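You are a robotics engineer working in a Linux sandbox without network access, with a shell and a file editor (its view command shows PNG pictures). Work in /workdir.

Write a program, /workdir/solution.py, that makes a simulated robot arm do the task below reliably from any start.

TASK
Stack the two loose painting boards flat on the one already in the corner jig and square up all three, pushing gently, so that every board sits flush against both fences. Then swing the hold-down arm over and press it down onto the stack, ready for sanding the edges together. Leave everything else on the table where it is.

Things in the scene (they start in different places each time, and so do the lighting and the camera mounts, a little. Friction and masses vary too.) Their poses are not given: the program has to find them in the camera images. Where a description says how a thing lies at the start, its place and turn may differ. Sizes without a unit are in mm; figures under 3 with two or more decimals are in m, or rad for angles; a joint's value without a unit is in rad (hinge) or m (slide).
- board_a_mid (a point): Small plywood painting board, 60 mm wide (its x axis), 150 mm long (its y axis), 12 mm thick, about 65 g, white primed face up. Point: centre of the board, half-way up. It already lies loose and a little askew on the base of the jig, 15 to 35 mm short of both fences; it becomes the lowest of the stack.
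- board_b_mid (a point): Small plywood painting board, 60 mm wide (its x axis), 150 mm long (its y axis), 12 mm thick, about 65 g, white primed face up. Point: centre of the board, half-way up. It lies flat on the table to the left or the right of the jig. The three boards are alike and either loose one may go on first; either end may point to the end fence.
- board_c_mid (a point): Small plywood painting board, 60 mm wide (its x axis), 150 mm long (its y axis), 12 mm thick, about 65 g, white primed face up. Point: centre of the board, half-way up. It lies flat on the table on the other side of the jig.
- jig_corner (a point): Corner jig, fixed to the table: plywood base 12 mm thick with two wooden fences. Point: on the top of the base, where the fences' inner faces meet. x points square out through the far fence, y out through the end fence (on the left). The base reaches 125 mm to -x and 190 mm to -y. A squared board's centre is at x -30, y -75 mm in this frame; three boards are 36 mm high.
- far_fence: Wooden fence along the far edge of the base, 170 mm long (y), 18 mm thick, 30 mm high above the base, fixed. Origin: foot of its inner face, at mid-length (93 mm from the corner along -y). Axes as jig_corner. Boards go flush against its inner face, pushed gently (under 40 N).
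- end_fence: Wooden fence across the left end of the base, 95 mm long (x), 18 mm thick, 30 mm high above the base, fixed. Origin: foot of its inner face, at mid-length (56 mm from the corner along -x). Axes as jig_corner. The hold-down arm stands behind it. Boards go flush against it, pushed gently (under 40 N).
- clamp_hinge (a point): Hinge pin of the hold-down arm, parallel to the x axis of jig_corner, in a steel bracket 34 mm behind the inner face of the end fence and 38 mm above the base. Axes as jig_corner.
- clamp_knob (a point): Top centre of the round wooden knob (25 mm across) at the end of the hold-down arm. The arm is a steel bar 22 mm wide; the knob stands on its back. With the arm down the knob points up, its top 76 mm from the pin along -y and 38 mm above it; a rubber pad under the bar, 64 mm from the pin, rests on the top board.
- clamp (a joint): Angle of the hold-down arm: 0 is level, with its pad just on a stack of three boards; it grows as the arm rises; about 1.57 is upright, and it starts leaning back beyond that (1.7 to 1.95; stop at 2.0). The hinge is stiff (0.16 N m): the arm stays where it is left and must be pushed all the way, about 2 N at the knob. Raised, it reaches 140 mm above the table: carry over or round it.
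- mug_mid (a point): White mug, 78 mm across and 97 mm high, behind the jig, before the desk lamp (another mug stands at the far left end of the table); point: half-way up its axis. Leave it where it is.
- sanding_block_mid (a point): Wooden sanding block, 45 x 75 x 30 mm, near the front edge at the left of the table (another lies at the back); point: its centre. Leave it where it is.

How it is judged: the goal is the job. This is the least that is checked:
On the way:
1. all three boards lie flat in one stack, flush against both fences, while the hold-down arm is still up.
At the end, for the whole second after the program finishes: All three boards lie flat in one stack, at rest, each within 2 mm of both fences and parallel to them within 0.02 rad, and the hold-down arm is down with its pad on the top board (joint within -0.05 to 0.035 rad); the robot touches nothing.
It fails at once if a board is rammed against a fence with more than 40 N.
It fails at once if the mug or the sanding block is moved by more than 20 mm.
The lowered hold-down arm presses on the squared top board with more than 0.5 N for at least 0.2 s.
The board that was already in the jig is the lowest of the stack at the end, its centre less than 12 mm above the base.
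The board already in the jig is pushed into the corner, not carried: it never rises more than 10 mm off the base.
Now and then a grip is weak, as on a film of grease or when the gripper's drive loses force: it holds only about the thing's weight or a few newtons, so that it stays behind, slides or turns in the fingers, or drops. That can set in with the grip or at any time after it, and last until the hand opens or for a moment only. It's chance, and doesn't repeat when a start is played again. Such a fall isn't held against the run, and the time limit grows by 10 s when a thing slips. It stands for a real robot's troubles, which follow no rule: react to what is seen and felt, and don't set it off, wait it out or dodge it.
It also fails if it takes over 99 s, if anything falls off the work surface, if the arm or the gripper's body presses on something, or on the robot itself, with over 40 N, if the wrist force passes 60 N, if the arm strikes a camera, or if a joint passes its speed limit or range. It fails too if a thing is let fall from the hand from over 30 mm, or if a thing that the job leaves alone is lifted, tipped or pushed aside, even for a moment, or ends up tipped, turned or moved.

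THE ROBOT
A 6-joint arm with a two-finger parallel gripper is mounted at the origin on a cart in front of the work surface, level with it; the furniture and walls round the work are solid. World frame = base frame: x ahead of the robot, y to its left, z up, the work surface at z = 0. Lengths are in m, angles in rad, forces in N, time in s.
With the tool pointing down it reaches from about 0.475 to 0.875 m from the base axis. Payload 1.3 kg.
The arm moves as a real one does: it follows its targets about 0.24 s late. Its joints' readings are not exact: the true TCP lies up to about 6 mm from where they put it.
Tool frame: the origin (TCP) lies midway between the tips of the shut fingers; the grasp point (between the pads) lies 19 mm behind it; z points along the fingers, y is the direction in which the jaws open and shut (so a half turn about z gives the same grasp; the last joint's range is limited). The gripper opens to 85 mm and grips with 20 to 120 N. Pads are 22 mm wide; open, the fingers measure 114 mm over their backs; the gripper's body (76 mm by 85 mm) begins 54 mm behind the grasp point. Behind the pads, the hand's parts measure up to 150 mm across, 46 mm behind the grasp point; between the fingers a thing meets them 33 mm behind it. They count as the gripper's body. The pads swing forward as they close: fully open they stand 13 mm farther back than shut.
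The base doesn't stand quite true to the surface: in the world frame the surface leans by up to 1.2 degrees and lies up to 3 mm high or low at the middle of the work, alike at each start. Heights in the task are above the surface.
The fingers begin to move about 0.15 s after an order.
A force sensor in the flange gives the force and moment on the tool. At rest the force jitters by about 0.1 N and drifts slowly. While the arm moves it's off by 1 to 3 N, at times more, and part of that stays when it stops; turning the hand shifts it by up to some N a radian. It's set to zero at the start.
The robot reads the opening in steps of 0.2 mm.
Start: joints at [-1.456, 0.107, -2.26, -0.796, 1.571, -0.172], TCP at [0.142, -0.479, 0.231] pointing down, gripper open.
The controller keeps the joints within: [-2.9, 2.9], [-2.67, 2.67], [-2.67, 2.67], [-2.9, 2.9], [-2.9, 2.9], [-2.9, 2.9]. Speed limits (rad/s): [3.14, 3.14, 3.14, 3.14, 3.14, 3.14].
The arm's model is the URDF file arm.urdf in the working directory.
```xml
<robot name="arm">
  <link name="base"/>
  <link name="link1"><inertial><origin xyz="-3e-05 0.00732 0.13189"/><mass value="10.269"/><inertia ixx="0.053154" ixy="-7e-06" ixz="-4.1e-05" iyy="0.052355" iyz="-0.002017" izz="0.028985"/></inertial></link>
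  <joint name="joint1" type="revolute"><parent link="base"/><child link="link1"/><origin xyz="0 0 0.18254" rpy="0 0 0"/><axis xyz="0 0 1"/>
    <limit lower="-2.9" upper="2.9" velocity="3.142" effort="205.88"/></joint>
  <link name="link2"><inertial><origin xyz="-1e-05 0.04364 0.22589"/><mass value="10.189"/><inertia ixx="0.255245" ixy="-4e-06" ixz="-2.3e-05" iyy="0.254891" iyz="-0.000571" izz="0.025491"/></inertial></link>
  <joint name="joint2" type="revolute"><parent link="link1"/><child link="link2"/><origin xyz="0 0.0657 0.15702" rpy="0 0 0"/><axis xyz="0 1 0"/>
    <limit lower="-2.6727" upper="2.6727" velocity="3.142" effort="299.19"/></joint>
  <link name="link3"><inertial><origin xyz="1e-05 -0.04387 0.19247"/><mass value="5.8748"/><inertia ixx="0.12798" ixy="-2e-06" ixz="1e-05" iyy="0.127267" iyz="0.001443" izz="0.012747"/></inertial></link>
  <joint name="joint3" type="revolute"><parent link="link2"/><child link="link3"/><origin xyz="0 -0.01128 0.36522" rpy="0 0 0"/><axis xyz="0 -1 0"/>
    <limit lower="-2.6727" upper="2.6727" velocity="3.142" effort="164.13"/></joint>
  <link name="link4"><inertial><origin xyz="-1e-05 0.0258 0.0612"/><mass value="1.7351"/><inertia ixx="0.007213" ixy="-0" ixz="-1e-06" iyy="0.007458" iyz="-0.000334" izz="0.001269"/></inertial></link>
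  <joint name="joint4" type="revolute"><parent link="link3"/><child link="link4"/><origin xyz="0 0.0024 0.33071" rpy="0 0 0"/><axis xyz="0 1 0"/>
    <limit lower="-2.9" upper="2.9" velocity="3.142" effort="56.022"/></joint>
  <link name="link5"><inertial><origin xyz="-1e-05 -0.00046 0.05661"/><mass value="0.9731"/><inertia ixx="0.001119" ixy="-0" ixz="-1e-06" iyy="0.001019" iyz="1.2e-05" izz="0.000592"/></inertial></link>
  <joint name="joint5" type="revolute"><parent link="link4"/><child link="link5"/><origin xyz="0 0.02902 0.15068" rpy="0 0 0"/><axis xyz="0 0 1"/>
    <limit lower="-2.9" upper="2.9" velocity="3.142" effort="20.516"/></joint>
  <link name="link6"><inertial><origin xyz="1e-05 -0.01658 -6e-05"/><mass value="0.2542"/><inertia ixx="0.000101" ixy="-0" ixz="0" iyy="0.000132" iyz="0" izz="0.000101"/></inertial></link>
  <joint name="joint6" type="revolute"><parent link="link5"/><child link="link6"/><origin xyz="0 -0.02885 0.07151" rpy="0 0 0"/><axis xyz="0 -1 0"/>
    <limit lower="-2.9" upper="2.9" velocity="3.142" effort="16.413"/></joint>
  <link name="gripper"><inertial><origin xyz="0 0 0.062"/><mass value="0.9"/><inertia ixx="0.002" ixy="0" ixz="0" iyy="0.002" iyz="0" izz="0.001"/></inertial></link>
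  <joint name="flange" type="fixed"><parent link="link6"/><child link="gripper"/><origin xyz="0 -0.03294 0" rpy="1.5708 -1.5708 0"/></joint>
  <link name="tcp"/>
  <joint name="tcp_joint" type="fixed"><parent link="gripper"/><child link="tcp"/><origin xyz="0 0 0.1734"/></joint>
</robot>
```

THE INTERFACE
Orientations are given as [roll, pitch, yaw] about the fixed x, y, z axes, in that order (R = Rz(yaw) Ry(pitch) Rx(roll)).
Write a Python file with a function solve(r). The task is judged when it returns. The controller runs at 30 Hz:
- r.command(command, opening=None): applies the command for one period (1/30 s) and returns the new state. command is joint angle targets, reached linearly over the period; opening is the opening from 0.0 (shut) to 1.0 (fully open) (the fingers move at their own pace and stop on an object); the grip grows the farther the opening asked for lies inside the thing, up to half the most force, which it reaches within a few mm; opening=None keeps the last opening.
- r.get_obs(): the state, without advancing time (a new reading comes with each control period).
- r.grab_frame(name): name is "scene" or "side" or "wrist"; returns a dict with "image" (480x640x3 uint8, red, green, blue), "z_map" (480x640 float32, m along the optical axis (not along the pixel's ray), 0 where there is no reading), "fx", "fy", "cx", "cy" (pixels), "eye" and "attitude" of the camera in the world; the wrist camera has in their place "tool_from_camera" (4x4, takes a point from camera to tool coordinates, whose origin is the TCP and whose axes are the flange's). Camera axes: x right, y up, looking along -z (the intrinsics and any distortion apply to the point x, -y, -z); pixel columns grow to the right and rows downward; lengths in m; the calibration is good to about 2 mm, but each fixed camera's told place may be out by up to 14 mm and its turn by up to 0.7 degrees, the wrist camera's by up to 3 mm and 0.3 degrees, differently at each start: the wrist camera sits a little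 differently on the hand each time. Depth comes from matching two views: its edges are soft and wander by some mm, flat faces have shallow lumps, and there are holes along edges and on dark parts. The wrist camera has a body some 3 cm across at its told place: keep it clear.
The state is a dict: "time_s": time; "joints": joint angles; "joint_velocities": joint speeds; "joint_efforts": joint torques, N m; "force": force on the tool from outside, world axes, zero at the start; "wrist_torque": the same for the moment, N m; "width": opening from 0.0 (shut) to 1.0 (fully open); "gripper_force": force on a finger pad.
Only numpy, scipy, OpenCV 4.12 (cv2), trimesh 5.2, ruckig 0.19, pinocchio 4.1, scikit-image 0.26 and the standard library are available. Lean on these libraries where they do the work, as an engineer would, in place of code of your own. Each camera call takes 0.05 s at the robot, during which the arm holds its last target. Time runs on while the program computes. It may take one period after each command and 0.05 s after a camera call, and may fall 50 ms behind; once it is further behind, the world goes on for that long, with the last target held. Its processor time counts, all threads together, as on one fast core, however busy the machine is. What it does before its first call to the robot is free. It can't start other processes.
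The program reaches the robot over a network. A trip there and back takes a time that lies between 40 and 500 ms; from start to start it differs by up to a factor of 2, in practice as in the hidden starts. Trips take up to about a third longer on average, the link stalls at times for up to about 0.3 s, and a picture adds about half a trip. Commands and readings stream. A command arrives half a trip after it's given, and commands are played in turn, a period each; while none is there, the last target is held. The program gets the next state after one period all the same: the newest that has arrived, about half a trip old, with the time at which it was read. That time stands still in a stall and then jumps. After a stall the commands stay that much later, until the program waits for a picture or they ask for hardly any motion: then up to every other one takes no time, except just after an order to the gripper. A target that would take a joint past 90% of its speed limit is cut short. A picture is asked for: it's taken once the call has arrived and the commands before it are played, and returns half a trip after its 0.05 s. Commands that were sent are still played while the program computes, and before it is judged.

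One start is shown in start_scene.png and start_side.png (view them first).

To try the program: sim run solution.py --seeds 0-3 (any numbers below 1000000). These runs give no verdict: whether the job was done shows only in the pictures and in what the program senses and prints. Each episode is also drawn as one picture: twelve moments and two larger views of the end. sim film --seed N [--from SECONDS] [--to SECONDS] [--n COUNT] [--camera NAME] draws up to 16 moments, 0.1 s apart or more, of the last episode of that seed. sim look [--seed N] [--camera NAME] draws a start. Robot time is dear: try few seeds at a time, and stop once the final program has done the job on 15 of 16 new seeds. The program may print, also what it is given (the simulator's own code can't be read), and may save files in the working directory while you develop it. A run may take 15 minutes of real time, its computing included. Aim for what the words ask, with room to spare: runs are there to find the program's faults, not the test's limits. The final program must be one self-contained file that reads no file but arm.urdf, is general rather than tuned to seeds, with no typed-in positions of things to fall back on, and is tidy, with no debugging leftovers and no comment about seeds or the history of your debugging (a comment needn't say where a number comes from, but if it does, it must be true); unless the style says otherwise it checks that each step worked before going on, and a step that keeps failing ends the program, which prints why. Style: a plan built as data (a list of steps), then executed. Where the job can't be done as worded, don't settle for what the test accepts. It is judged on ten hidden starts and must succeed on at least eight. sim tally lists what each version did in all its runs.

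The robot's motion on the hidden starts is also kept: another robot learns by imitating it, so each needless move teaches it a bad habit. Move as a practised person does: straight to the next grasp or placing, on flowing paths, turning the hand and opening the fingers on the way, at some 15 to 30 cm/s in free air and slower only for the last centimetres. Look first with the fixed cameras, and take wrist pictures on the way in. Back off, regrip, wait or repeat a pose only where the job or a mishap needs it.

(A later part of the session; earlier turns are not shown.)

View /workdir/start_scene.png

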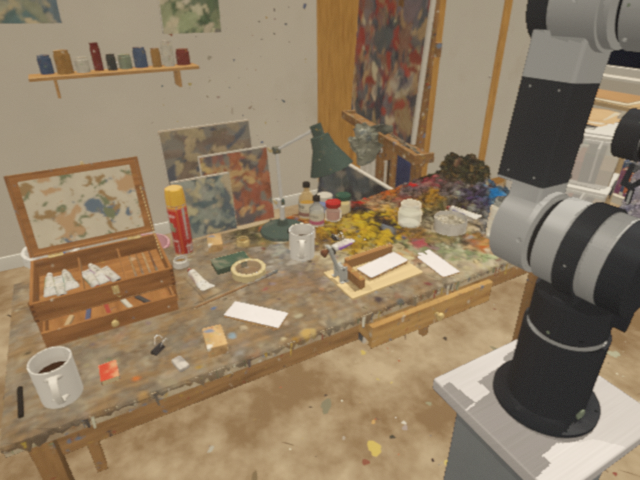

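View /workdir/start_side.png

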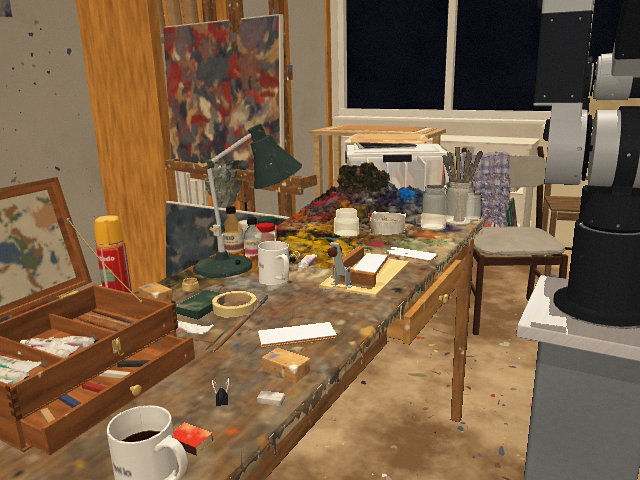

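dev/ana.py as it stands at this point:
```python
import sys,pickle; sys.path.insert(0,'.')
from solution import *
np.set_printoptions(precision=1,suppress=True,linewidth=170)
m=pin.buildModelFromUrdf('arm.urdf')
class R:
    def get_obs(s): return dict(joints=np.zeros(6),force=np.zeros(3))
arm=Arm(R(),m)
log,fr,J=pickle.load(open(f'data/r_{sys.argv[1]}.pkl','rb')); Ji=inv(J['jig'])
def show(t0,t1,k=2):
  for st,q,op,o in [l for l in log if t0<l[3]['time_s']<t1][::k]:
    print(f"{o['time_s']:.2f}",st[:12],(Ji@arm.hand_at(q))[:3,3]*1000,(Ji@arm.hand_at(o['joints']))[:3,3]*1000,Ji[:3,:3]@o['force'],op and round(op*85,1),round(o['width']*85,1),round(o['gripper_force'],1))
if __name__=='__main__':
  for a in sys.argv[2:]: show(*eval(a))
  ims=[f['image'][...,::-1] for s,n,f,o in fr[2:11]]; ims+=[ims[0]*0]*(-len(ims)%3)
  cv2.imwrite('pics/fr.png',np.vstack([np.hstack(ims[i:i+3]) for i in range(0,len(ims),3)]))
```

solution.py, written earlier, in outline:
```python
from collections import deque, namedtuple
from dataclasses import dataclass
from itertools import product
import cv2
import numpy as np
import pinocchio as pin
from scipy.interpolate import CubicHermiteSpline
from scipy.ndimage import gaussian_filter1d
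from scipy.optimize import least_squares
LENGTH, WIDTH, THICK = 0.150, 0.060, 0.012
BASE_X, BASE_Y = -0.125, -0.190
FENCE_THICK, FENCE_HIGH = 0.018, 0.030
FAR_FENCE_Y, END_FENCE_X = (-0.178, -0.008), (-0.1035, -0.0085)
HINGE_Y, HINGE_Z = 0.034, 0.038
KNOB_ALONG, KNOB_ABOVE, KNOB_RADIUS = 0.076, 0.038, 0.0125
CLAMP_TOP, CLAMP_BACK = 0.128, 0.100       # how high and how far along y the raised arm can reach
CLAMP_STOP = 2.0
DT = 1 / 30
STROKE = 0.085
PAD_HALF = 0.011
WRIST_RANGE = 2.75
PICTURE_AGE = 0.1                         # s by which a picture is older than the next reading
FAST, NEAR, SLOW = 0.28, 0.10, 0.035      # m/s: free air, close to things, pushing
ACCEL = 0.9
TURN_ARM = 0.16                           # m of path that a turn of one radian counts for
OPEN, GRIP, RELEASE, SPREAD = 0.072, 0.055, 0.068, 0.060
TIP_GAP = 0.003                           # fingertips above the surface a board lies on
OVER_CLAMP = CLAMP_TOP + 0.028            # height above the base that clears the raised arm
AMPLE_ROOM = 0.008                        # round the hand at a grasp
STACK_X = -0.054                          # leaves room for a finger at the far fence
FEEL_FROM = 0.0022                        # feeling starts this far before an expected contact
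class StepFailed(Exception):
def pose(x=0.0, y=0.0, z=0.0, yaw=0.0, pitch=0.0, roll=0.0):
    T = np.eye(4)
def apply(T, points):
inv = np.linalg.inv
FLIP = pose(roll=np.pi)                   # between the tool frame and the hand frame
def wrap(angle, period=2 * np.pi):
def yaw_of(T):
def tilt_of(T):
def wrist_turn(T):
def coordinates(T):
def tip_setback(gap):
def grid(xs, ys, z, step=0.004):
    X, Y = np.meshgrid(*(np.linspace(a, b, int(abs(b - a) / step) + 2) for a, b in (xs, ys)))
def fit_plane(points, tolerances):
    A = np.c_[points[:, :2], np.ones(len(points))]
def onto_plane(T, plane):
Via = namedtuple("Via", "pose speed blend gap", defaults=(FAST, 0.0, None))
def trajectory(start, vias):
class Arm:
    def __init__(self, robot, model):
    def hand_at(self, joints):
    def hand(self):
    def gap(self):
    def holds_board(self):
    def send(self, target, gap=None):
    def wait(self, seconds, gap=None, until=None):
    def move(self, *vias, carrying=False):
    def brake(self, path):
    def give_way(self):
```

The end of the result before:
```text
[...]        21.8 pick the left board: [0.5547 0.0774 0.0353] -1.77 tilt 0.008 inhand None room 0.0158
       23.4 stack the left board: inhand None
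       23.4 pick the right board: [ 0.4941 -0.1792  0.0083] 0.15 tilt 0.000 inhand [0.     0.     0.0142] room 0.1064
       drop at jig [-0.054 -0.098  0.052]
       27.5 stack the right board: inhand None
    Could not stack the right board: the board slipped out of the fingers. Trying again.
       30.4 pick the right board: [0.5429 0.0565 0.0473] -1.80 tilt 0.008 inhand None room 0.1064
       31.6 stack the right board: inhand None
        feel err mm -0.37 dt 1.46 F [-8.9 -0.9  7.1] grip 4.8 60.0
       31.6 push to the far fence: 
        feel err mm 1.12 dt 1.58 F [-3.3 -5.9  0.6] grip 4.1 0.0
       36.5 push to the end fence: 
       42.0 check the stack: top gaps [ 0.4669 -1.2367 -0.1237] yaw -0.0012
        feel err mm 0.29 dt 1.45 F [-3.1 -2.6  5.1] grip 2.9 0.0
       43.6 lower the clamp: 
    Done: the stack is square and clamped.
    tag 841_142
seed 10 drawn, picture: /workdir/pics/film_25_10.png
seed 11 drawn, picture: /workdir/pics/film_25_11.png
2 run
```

```bash
cd /workdir; python - <<'E'
import pickle,cv2,numpy as np
ims=[]
for t,ii in(('831_169',(4,5,6)),('841_142',(3,5,6,7,8)),('503_229',(-1,))):
    log,fr,J=pickle.load(open(f'data/r_{t}.pkl','rb')); ims+=[fr[i][2]['image'][...,::-1] for i in ii]
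cv2.imwrite('pics/fr2.png',np.vstack([np.hstack(ims[i:i+3]) for i in (0,3,6)]))
E
python dev/ana.py 841_142 19,21.8,2; python dev/ana.py 802_126 24.6,26.5,2;  python dev/ana.py 841_142 8,9.3,2
```

View /workdir/pics/fr2.png

```text
19.01 stack the le [-54.4 -73.1 114.1] [-63.3  36.4 158.3] [-1.7  0.8 -0.3] None 57.7 64.0
19.08 stack the le [-54.1 -77.   95.9] [-61.6  17.4 158.2] [-0.4  1.2 -0.7] None 57.7 64.0
19.15 stack the le [-54.  -77.8  77.5] [-59.5  -0.1 157.8] [-1.6  2.2  0.8] None 57.7 64.0
19.21 stack the le [-54.  -77.8  60.9] [-57.5 -15.3 156. ] [-0.3  1.6  1.1] None 57.7 64.0
19.28 stack the le [-54.  -77.8  47.8] [-55.2 -33.7 150.6] [-0.9 -0.4  0.9] None 57.7 64.0
19.35 stack the le [-54.  -77.8  38.8] [-53.  -47.5 142.3] [-1.4 -1.4  0.9] None 57.7 64.0
19.42 stack the le [-54.  -77.8  33.7] [-51.8 -58.4 129.5] [-0.8  0.6  0.6] None 57.7 64.0
19.48 stack the le [-54.  -77.8  32.1] [-51.3 -65.1 115.9] [-0.8 -1.2 -0.5] None 57.7 64.0
19.54 stack the le [-54.  -77.8  31.8] [-51.1 -70.   99.1] [-2.5 -0.9 -0.3] None 57.7 64.0
19.93 stack the le [-54.  -77.4  31.7] [-53.7 -76.5  38.4] [-0.5 -0.8  0.1] None 57.7 64.0
19.98 stack the le [-54.  -75.4  31.2] [-53.4 -76.6  36.8] [-0.5 -0.1 -0.2] None 57.7 64.0
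20.03 stack the le [-54.  -71.9  30.4] [-53.2 -76.8  35.9] [-0.5 -0.4 -0.3] None 57.7 64.0
20.12 stack the le [-54.  -68.1  29.4] [-53.2 -77.   34.6] [-0.5 -0.  -0.3] None 57.7 64.0
20.19 stack the le [-54.  -64.2  28.4] [-53.1 -76.9  33.7] [-0.4 -0.4 -0.1] None 57.7 64.0
20.26 stack the le [-54.  -60.3  27.4] [-53.1 -76.2  32.9] [-0.6  0.2  0.5] None 57.7 64.0
20.33 stack the le [-54.  -56.4  26.5] [-53.3 -73.9  31.8] [-1.  -0.7 -0.6] None 57.7 64.0
20.39 stack the le [-54.  -52.5  25.5] [-53.4 -71.3  30.9] [-0.8 -1.4  0.2] None 57.7 64.0
20.46 stack the le [-54.  -48.7  24.5] [-53.5 -67.9  29.9] [-0.8 -0.7 -0.6] None 57.7 64.0
20.53 stack the le [-54.  -44.8  23.6] [-53.5 -63.8  28.9] [-0.9 -0.3  0.1] None 57.7 64.0
20.59 stack the le [-54.  -40.9  22.6] [-53.4 -60.5  28.1] [-0.7 -0.4 -0.5] None 57.7 64.0
20.66 stack the le [-54.  -37.   21.6] [-53.5 -56.9  27.1] [-1.2 -0.8 -0.1] None 57.7 64.0
20.73 stack the le [-54.  -33.1  20.6] [-53.4 -55.1  25.8] [ -3.8 -10.1   3.3] None 57.7 64.4
20.80 stack the le [-54.  -29.3  19.7] [-53.  -55.2  24.4] [ -7.5 -19.8   9.1] None 57.7 65.0
20.85 stack the le [-53.8 -32.   20. ] [-52.8 -55.2  23.6] [-10.2 -28.4  12.7] None 57.7 65.3
20.93 stack the le [-53.5 -41.2  21.6] [-52.  -54.6  22.4] [-11.4 -34.4  13.2] None 57.7 65.9
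20.99 stack the le [-53.1 -50.5  23.2] [-51.7 -52.5  21.2] [-11.1 -40.9  14.4] None 57.7 67.8
21.06 stack the le [-52.9 -55.2  24. ] [-51.3 -50.2  20.4] [-11.2 -41.7  15.9] None 57.7 70.1
21.13 stack the le [-52.9 -55.2  24. ] [-51.3 -49.2  20.1] [ -9.5 -37.3  14.6] None 57.7 71.1
21.19 stack the le [-52.9 -55.2  24. ] [-51.3 -49.2  20.3] [ -5.8 -29.1  12. ] None 57.7 70.8
21.27 stack the le [-52.9 -55.2  24. ] [-51.4 -49.2  21.4] [  3.3 -10.3   1.1] None 57.7 69.7
21.33 stack the le [-52.9 -55.2  24. ] [-52.4 -49.2  21.9] [ 0.2 -1.2 -0.8] None 57.7 69.6
21.39 stack the le [-52.9 -55.2  24. ] [-53.2 -50.   22.1] [-0.8  0.2 -0.5] None 57.7 69.6
21.47 stack the le [-52.9 -55.2  24. ] [-53.2 -51.9  22.7] [ 0.1 -0.1 -0.6] None 57.7 69.6
21.52 stack the le [-52.9 -55.2  24. ] [-53.2 -52.7  23.1] [-1.   0.3 -0.3] None 57.7 69.6
21.60 stack the le [-52.9 -55.2  24. ] [-53.2 -53.6  23.4] [-1.4 -0.3 -0.7] 68.0 57.7 69.6
21.66 stack the le [-52.9 -55.2  24. ] [-53.1 -54.   23.6] [-1.4  0.6 -0.7] 68.0 57.7 69.6
21.73 stack the le [-52.9 -55.2  24. ] [-53.1 -54.4  23.7] [-1.5  0.2 -0.7] 68.0 57.7 69.6
21.79 stack the le [-52.9 -55.2  24. ] [-53.1 -54.6  23.8] [-1.4  0.8 -0.4] 68.0 59.1 23.0
24.62 push to the  [ -72.9 -104.9   -1. ] [ -74.3 -104.9   -1.1] [6.  0.3 0.1] None 60.0 0.5
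24.70 push to the  [ -72.5 -104.9   -1. ] [ -73.9 -104.9   -1.1] [ 5.3  0.1 -0.5] None 60.0 0.4
24.77 push to the  [ -72.2 -104.9   -1. ] [ -73.7 -104.9   -1.1] [ 5.2  0.  -0.1] None 60.0 0.4
24.82 push to the  [ -71.9 -104.9   -1. ] [ -73.5 -104.9   -1.1] [ 5.4 -0.3 -0.2] None 60.0 0.4
24.89 push to the  [ -71.5 -104.9   -1. ] [ -73.2 -104.9   -1.1] [ 5.7  0.  -0.8] None 60.0 0.4
24.97 push to the  [ -71.2 -104.9   -1. ] [ -72.9 -104.9   -1. ] [ 5.9  0.5 -0.6] None 60.0 0.4
25.02 push to the  [ -70.9 -104.9   -1. ] [ -72.6 -104.9   -1. ] [ 6.2  0.7 -0.4] None 60.0 0.4
25.10 push to the  [ -70.5 -104.9   -1. ] [ -72.3 -104.8   -1.1] [4.7 0.8 0.6] None 60.0 1.0
25.16 push to the  [ -70.2 -104.9   -1. ] [ -72.  -104.8   -1. ] [4.2 1.1 0.8] None 60.0 1.1
25.23 push to the  [ -69.9 -104.9   -1. ] [ -71.6 -104.7   -1. ] [4.2 1.3 1.2] None 60.0 1.1
25.28 push to the  [ -69.5 -104.9   -1. ] [ -71.4 -104.7   -1.1] [3.6 1.2 1.7] None 60.0 1.5
25.37 push to the  [ -69.3 -104.9   -1. ] [ -71.  -104.7   -1.1] [3.4 1.  1.4] None 60.0 1.5
25.43 push to the  [ -68.9 -104.9   -1. ] [ -70.9 -104.7   -1.1] [1.2 0.8 2.6] None 60.0 2.3
25.50 push to the  [ -68.7 -104.9   -1. ] [ -70.6 -104.7   -1.2] [-0.6  1.9  4.5] None 60.0 3.4
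25.57 push to the  [ -68.6 -104.9   -1. ] [ -70.6 -104.7   -1.2] [-6.3  1.3  9.4] None 60.0 6.2
25.62 push to the  [ -69.  -104.9   -1. ] [ -70.6 -104.7   -1.2] [-8.2  1.2 10.9] None 60.0 6.9
25.69 push to the  [ -71.1 -104.9   -1. ] [ -70.6 -104.7   -1.3] [-12.    1.3  14.6] None 60.0 9.2
25.75 push to the  [ -72.4 -104.9   -1. ] [ -70.6 -104.7   -1.4] [-12.2   1.2  13.9] None 60.0 9.0
25.83 push to the  [ -71.7 -104.8   -1.2] [ -70.6 -104.7   -1.4] [-12.2   1.2  13.9] None 60.0 8.9
25.89 push to the  [ -70.9 -104.7   -1.3] [ -70.6 -104.7   -1.4] [-12.3   1.5  14.2] None 60.0 9.2
25.96 push to the  [ -70.6 -104.7   -1.4] [ -70.7 -104.7   -1.4] [-1.2  0.9  6.1] None 60.0 3.8
26.03 push to the  [ -70.6 -104.7   -1.4] [ -70.7 -104.7   -1.4] [4.1 0.2 0.7] None 60.0 0.9
26.06 push to the  [ -70.6 -104.7   -1.4] [ -70.7 -104.7   -1.4] [3.9 0.3 0.7] None 60.0 1.0
26.06 push to the  [ -70.6 -104.7   -1.4] [ -70.7 -104.7   -1.4] [3.9 0.3 0.7] None 60.0 1.0
26.06 push to the  [ -70.6 -104.7   -1.4] [ -70.7 -104.7   -1.4] [3.9 0.3 0.7] None 60.0 1.0
26.30 push to the  [ -70.6 -104.7   -1.4] [ -70.7 -104.7   -1.4] [4.  0.4 0.4] None 60.0 1.0
26.36 push to the  [ -70.6 -104.7   -1.4] [ -70.7 -104.7   -1.4] [4.1 0.4 0.8] None 60.0 0.9
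26.43 push to the  [ -70.6 -104.7   -1.4] [ -70.7 -104.7   -1.4] [4.3 0.4 1.1] None 60.0 0.8
26.49 push to the  [ -70.6 -104.7   -1. ] [ -70.7 -104.7   -1.4] [4.7 0.5 1.2] None 60.0 0.7
8.05 pick the lef [-97.3 257.1 -14.4] [-97.5 257.  -11.4] [-0.8 -0.7  0.5] 55.0 72.0 0.0
8.10 pick the lef [-97.3 257.1 -14.4] [-97.3 257.1 -12.2] [ 0.1 -0.   1. ] 55.0 72.0 0.0
8.18 pick the lef [-97.3 257.1 -14.4] [-97.  257.4 -12.7] [ 0.4 -0.2  0.8] 55.0 69.5 0.0
8.25 pick the lef [-97.3 257.1 -14.4] [-96.9 257.5 -12.9] [ 0.3 -0.1  0.8] 55.0 60.4 0.6
8.32 stack the le [-97.3 257.1 -14.3] [-96.  258.3 -11.8] [ 1.2 -0.1  2.7] None 57.7 63.9
8.38 stack the le [-97.3 257.1 -13.2] [-96.2 258.1 -12.3] [-1.3 -1.1  3.7] None 57.7 64.3
8.45 stack the le [-97.3 257.1  -9.4] [-96.2 258.1 -12.3] [-2.2 -2.7  7.6] None 57.7 64.8
8.52 stack the le [-97.3 257.1  -3.2] [-96.2 258.1 -12.6] [-0.2 -0.3  4.7] None 57.7 65.9
8.58 stack the le [-97.3 257.1   4.3] [-96.7 257.5 -13.5] [0.  0.  0.1] None 59.5 6.5
8.64 stack the le [-97.3 257.1  14.8] [-97.  257.2 -13.7] [-0.1  0.4 -0.5] None 59.7 2.2
8.71 stack the le [-97.3 257.1  29. ] [-97.9 256.6 -12.8] [-1.1 -0.5 -1. ] None 59.7 1.8
8.78 stack the le [-97.3 257.1  46.5] [-98.3 256.4  -8.2] [-1.1 -0.  -0. ] None 59.7 1.0
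8.84 stack the le [-97.3 257.1  65. ] [-98.  256.7  -2. ] [-0.9 -0.7  0.6] None 56.8 0.0
8.91 stack the le [-97.3 257.1  82.5] [-97.8 256.9   7. ] [-0.2 -0.9 -0.8] None 55.0 0.0
8.97 stack the le [-97.3 257.1  95.3] [-97.6 257.   18.6] [-0.7 -0.9 -1.2] None 55.0 0.0
9.04 stack the le [-97.3 257.1 103.5] [-97.3 257.1  32.7] [-1.2 -1.4 -0.1] None 55.0 0.0
9.11 stack the le [-97.3 257.1 106.9] [-96.9 257.5  49.1] [-0.9 -2.  -0.6] None 55.0 0.0
9.18 stack the le [-97.3 257.1 106.9] [-96.1 258.3  68.3] [ 0.6 -1.5  1.4] 68.0 55.0 0.0
9.25 pick the lef [-97.4 257.5 107.1] [-95.6 258.8  83.3] [-0.8 -1.6  0.4] 72.0 55.0 0.0
```

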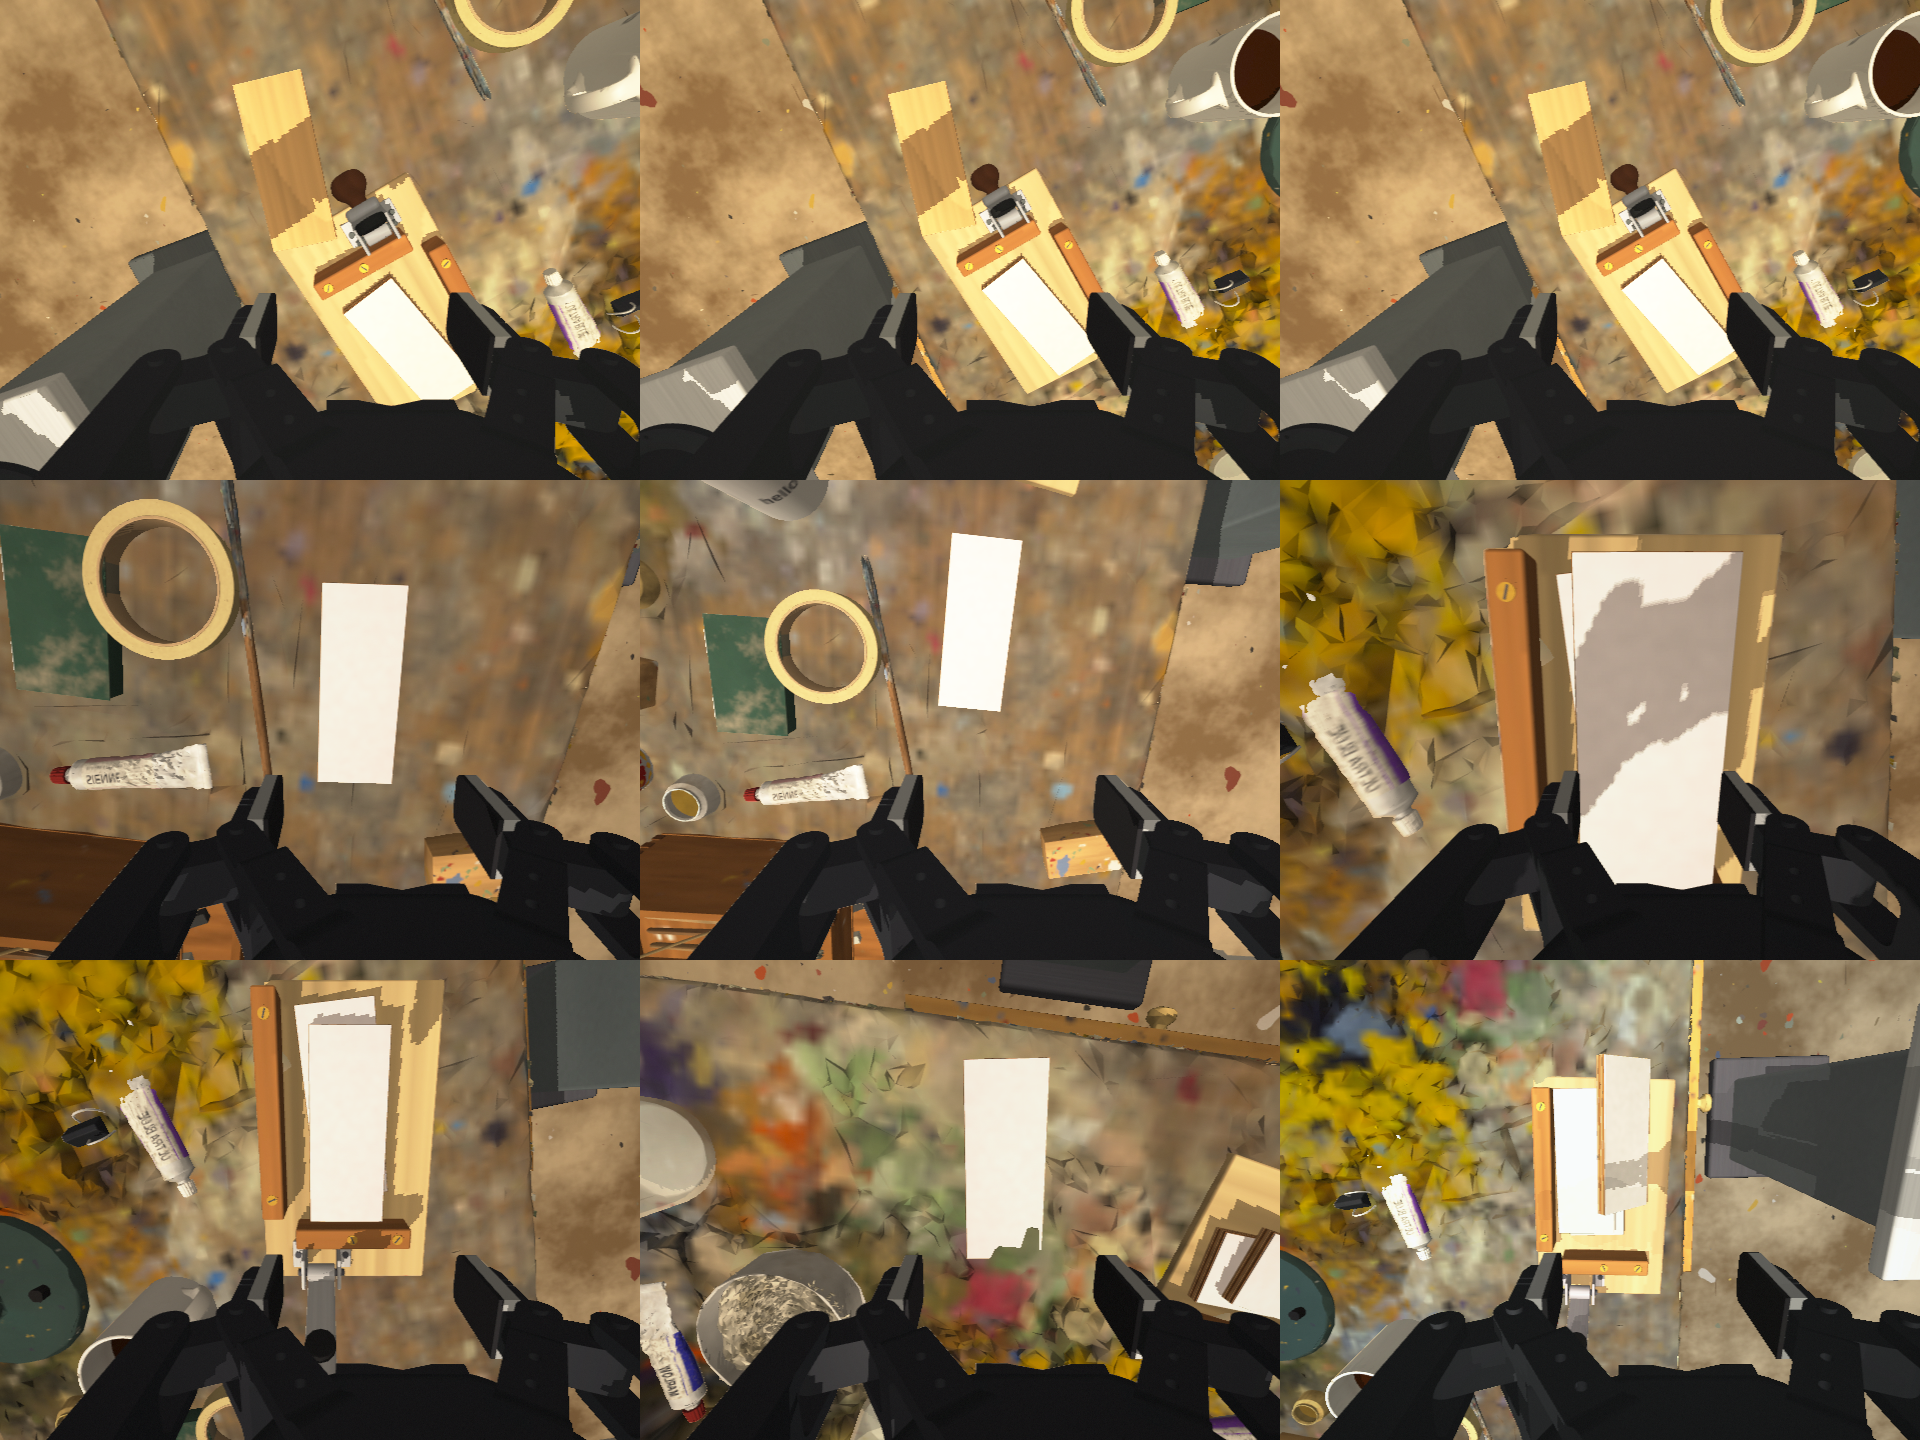

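```bash
cd /workdir; cat > dev/a9.py <<'E'
import sys,pickle,glob; sys.path.insert(0,'.')
from solution import *
np.set_printoptions(precision=1,suppress=True,linewidth=170)
for fn in sorted(glob.glob('data/r_*')):
    log,fr,J=pickle.load(open(fn,'rb'))
    for s,n,f,o in fr:
        if s.startswith('stack'):
            P,_=View(f,J['mount'],1.004).cloud(); P=P[(P[:,0]>.018)&(np.abs(P[:,1])<.02)&(np.abs(P[:,2]-.014)<.015)]*1000
            if len(P)>100: print(fn[7:14],len(P),[round(float(np.median(P[np.abs(P[:,0]-x)<4,2])),1) if (np.abs(P[:,0]-x)<4).any() else None for x in(22,35,50,65,80,90)],np.percentile(P[:,0],99).round(1))
            if '841' in fn and len(P)>100: cv2.imwrite('pics/z.png',cv2.applyColorMap(np.clip((f['z_map']-.1)*2550,0,255).astype('u1'),cv2.COLORMAP_TURBO))
E
python dev/a9.py; grep -n -A16 "def check_seat" solution.py
```

```text
502_092 1708 [10.9, 10.8, 10.7, 10.6, None, None] 73.5
502_092 525 [12.2, 11.4, None, None, None, None] 35.3
592_212 1764 [13.3, 13.2, 13.3, 13.1, None, None] 73.2
592_212 1777 [12.9, 12.9, 13.0, 13.0, None, None] 74.4
594_163 1722 [12.3, 12.5, 12.4, 12.4, None, None] 75.2
594_163 1710 [12.6, 12.6, 12.6, 12.6, None, None] 74.0
650_080 1803 [13.3, 13.0, 13.0, 12.9, None, None] 74.2
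650_080 1818 [13.4, 13.5, 13.5, 13.5, None, None] 74.2
699_885 1759 [12.5, 12.3, 12.2, 12.2, None, None] 73.2
699_885 1783 [12.6, 12.6, 12.6, 12.5, None, None] 73.8
771_946 1781 [13.8, 13.7, 13.8, 13.7, None, None] 74.5
771_946 1809 [14.5, 14.4, 14.5, 14.5, None, None] 74.4
782_250 1716 [10.5, 10.4, 10.5, 10.4, None, None] 73.4
782_250 1824 [14.2, 14.2, 14.1, 14.2, None, None] 74.3
841_142 2472 [10.8, 10.7, 10.9, 10.8, 10.7, 10.8] 95.5
859_018 1844 [13.8, 13.7, 13.8, 13.7, None, None] 75.5
843:    def check_seat(self, board):
844-        """Measure how far the board has slid or turned between the fingers."""
845-        points, _ = View(self.robot.grab_frame("wrist"), self.mount, self.depth_scale).cloud()
846-        points = points[(points[:, 0] > 0.018) & (np.abs(points[:, 1]) < 0.02)]
847-        local = apply(inv(board.in_hand), points)
848-        face = (np.abs(local[:, 0]) < 0.065) & (local[:, 2] > -0.02) & (local[:, 2] < 0.03)
849-        if not self.arm.holds_board() or face.sum() < 100:
850-            raise StepFailed("the board is no longer in the hand")
851-        plane, _ = fit_plane(local[face], (0.004, 0.002, 0.001))
852-        board.in_hand = onto_plane(board.in_hand, plane * (np.abs(plane) > (0.025, 0.025, 0)))
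853-        end = np.percentile(local[np.abs(local[:, 2] - local[:, :2] @ plane[:2] - plane[2]) < 0.003, 0], 99)
854-        slid = end + 0.002 - LENGTH / 2
855-        if abs(slid) > 0.004 and end + board.in_hand[0, 3] < 0.1:
856-            board.in_hand = board.in_hand @ pose(slid)
857-
858-    def push_to_far_fence(self):
859-        """Push the stack's long side with the edges of both spread fingers."""
```

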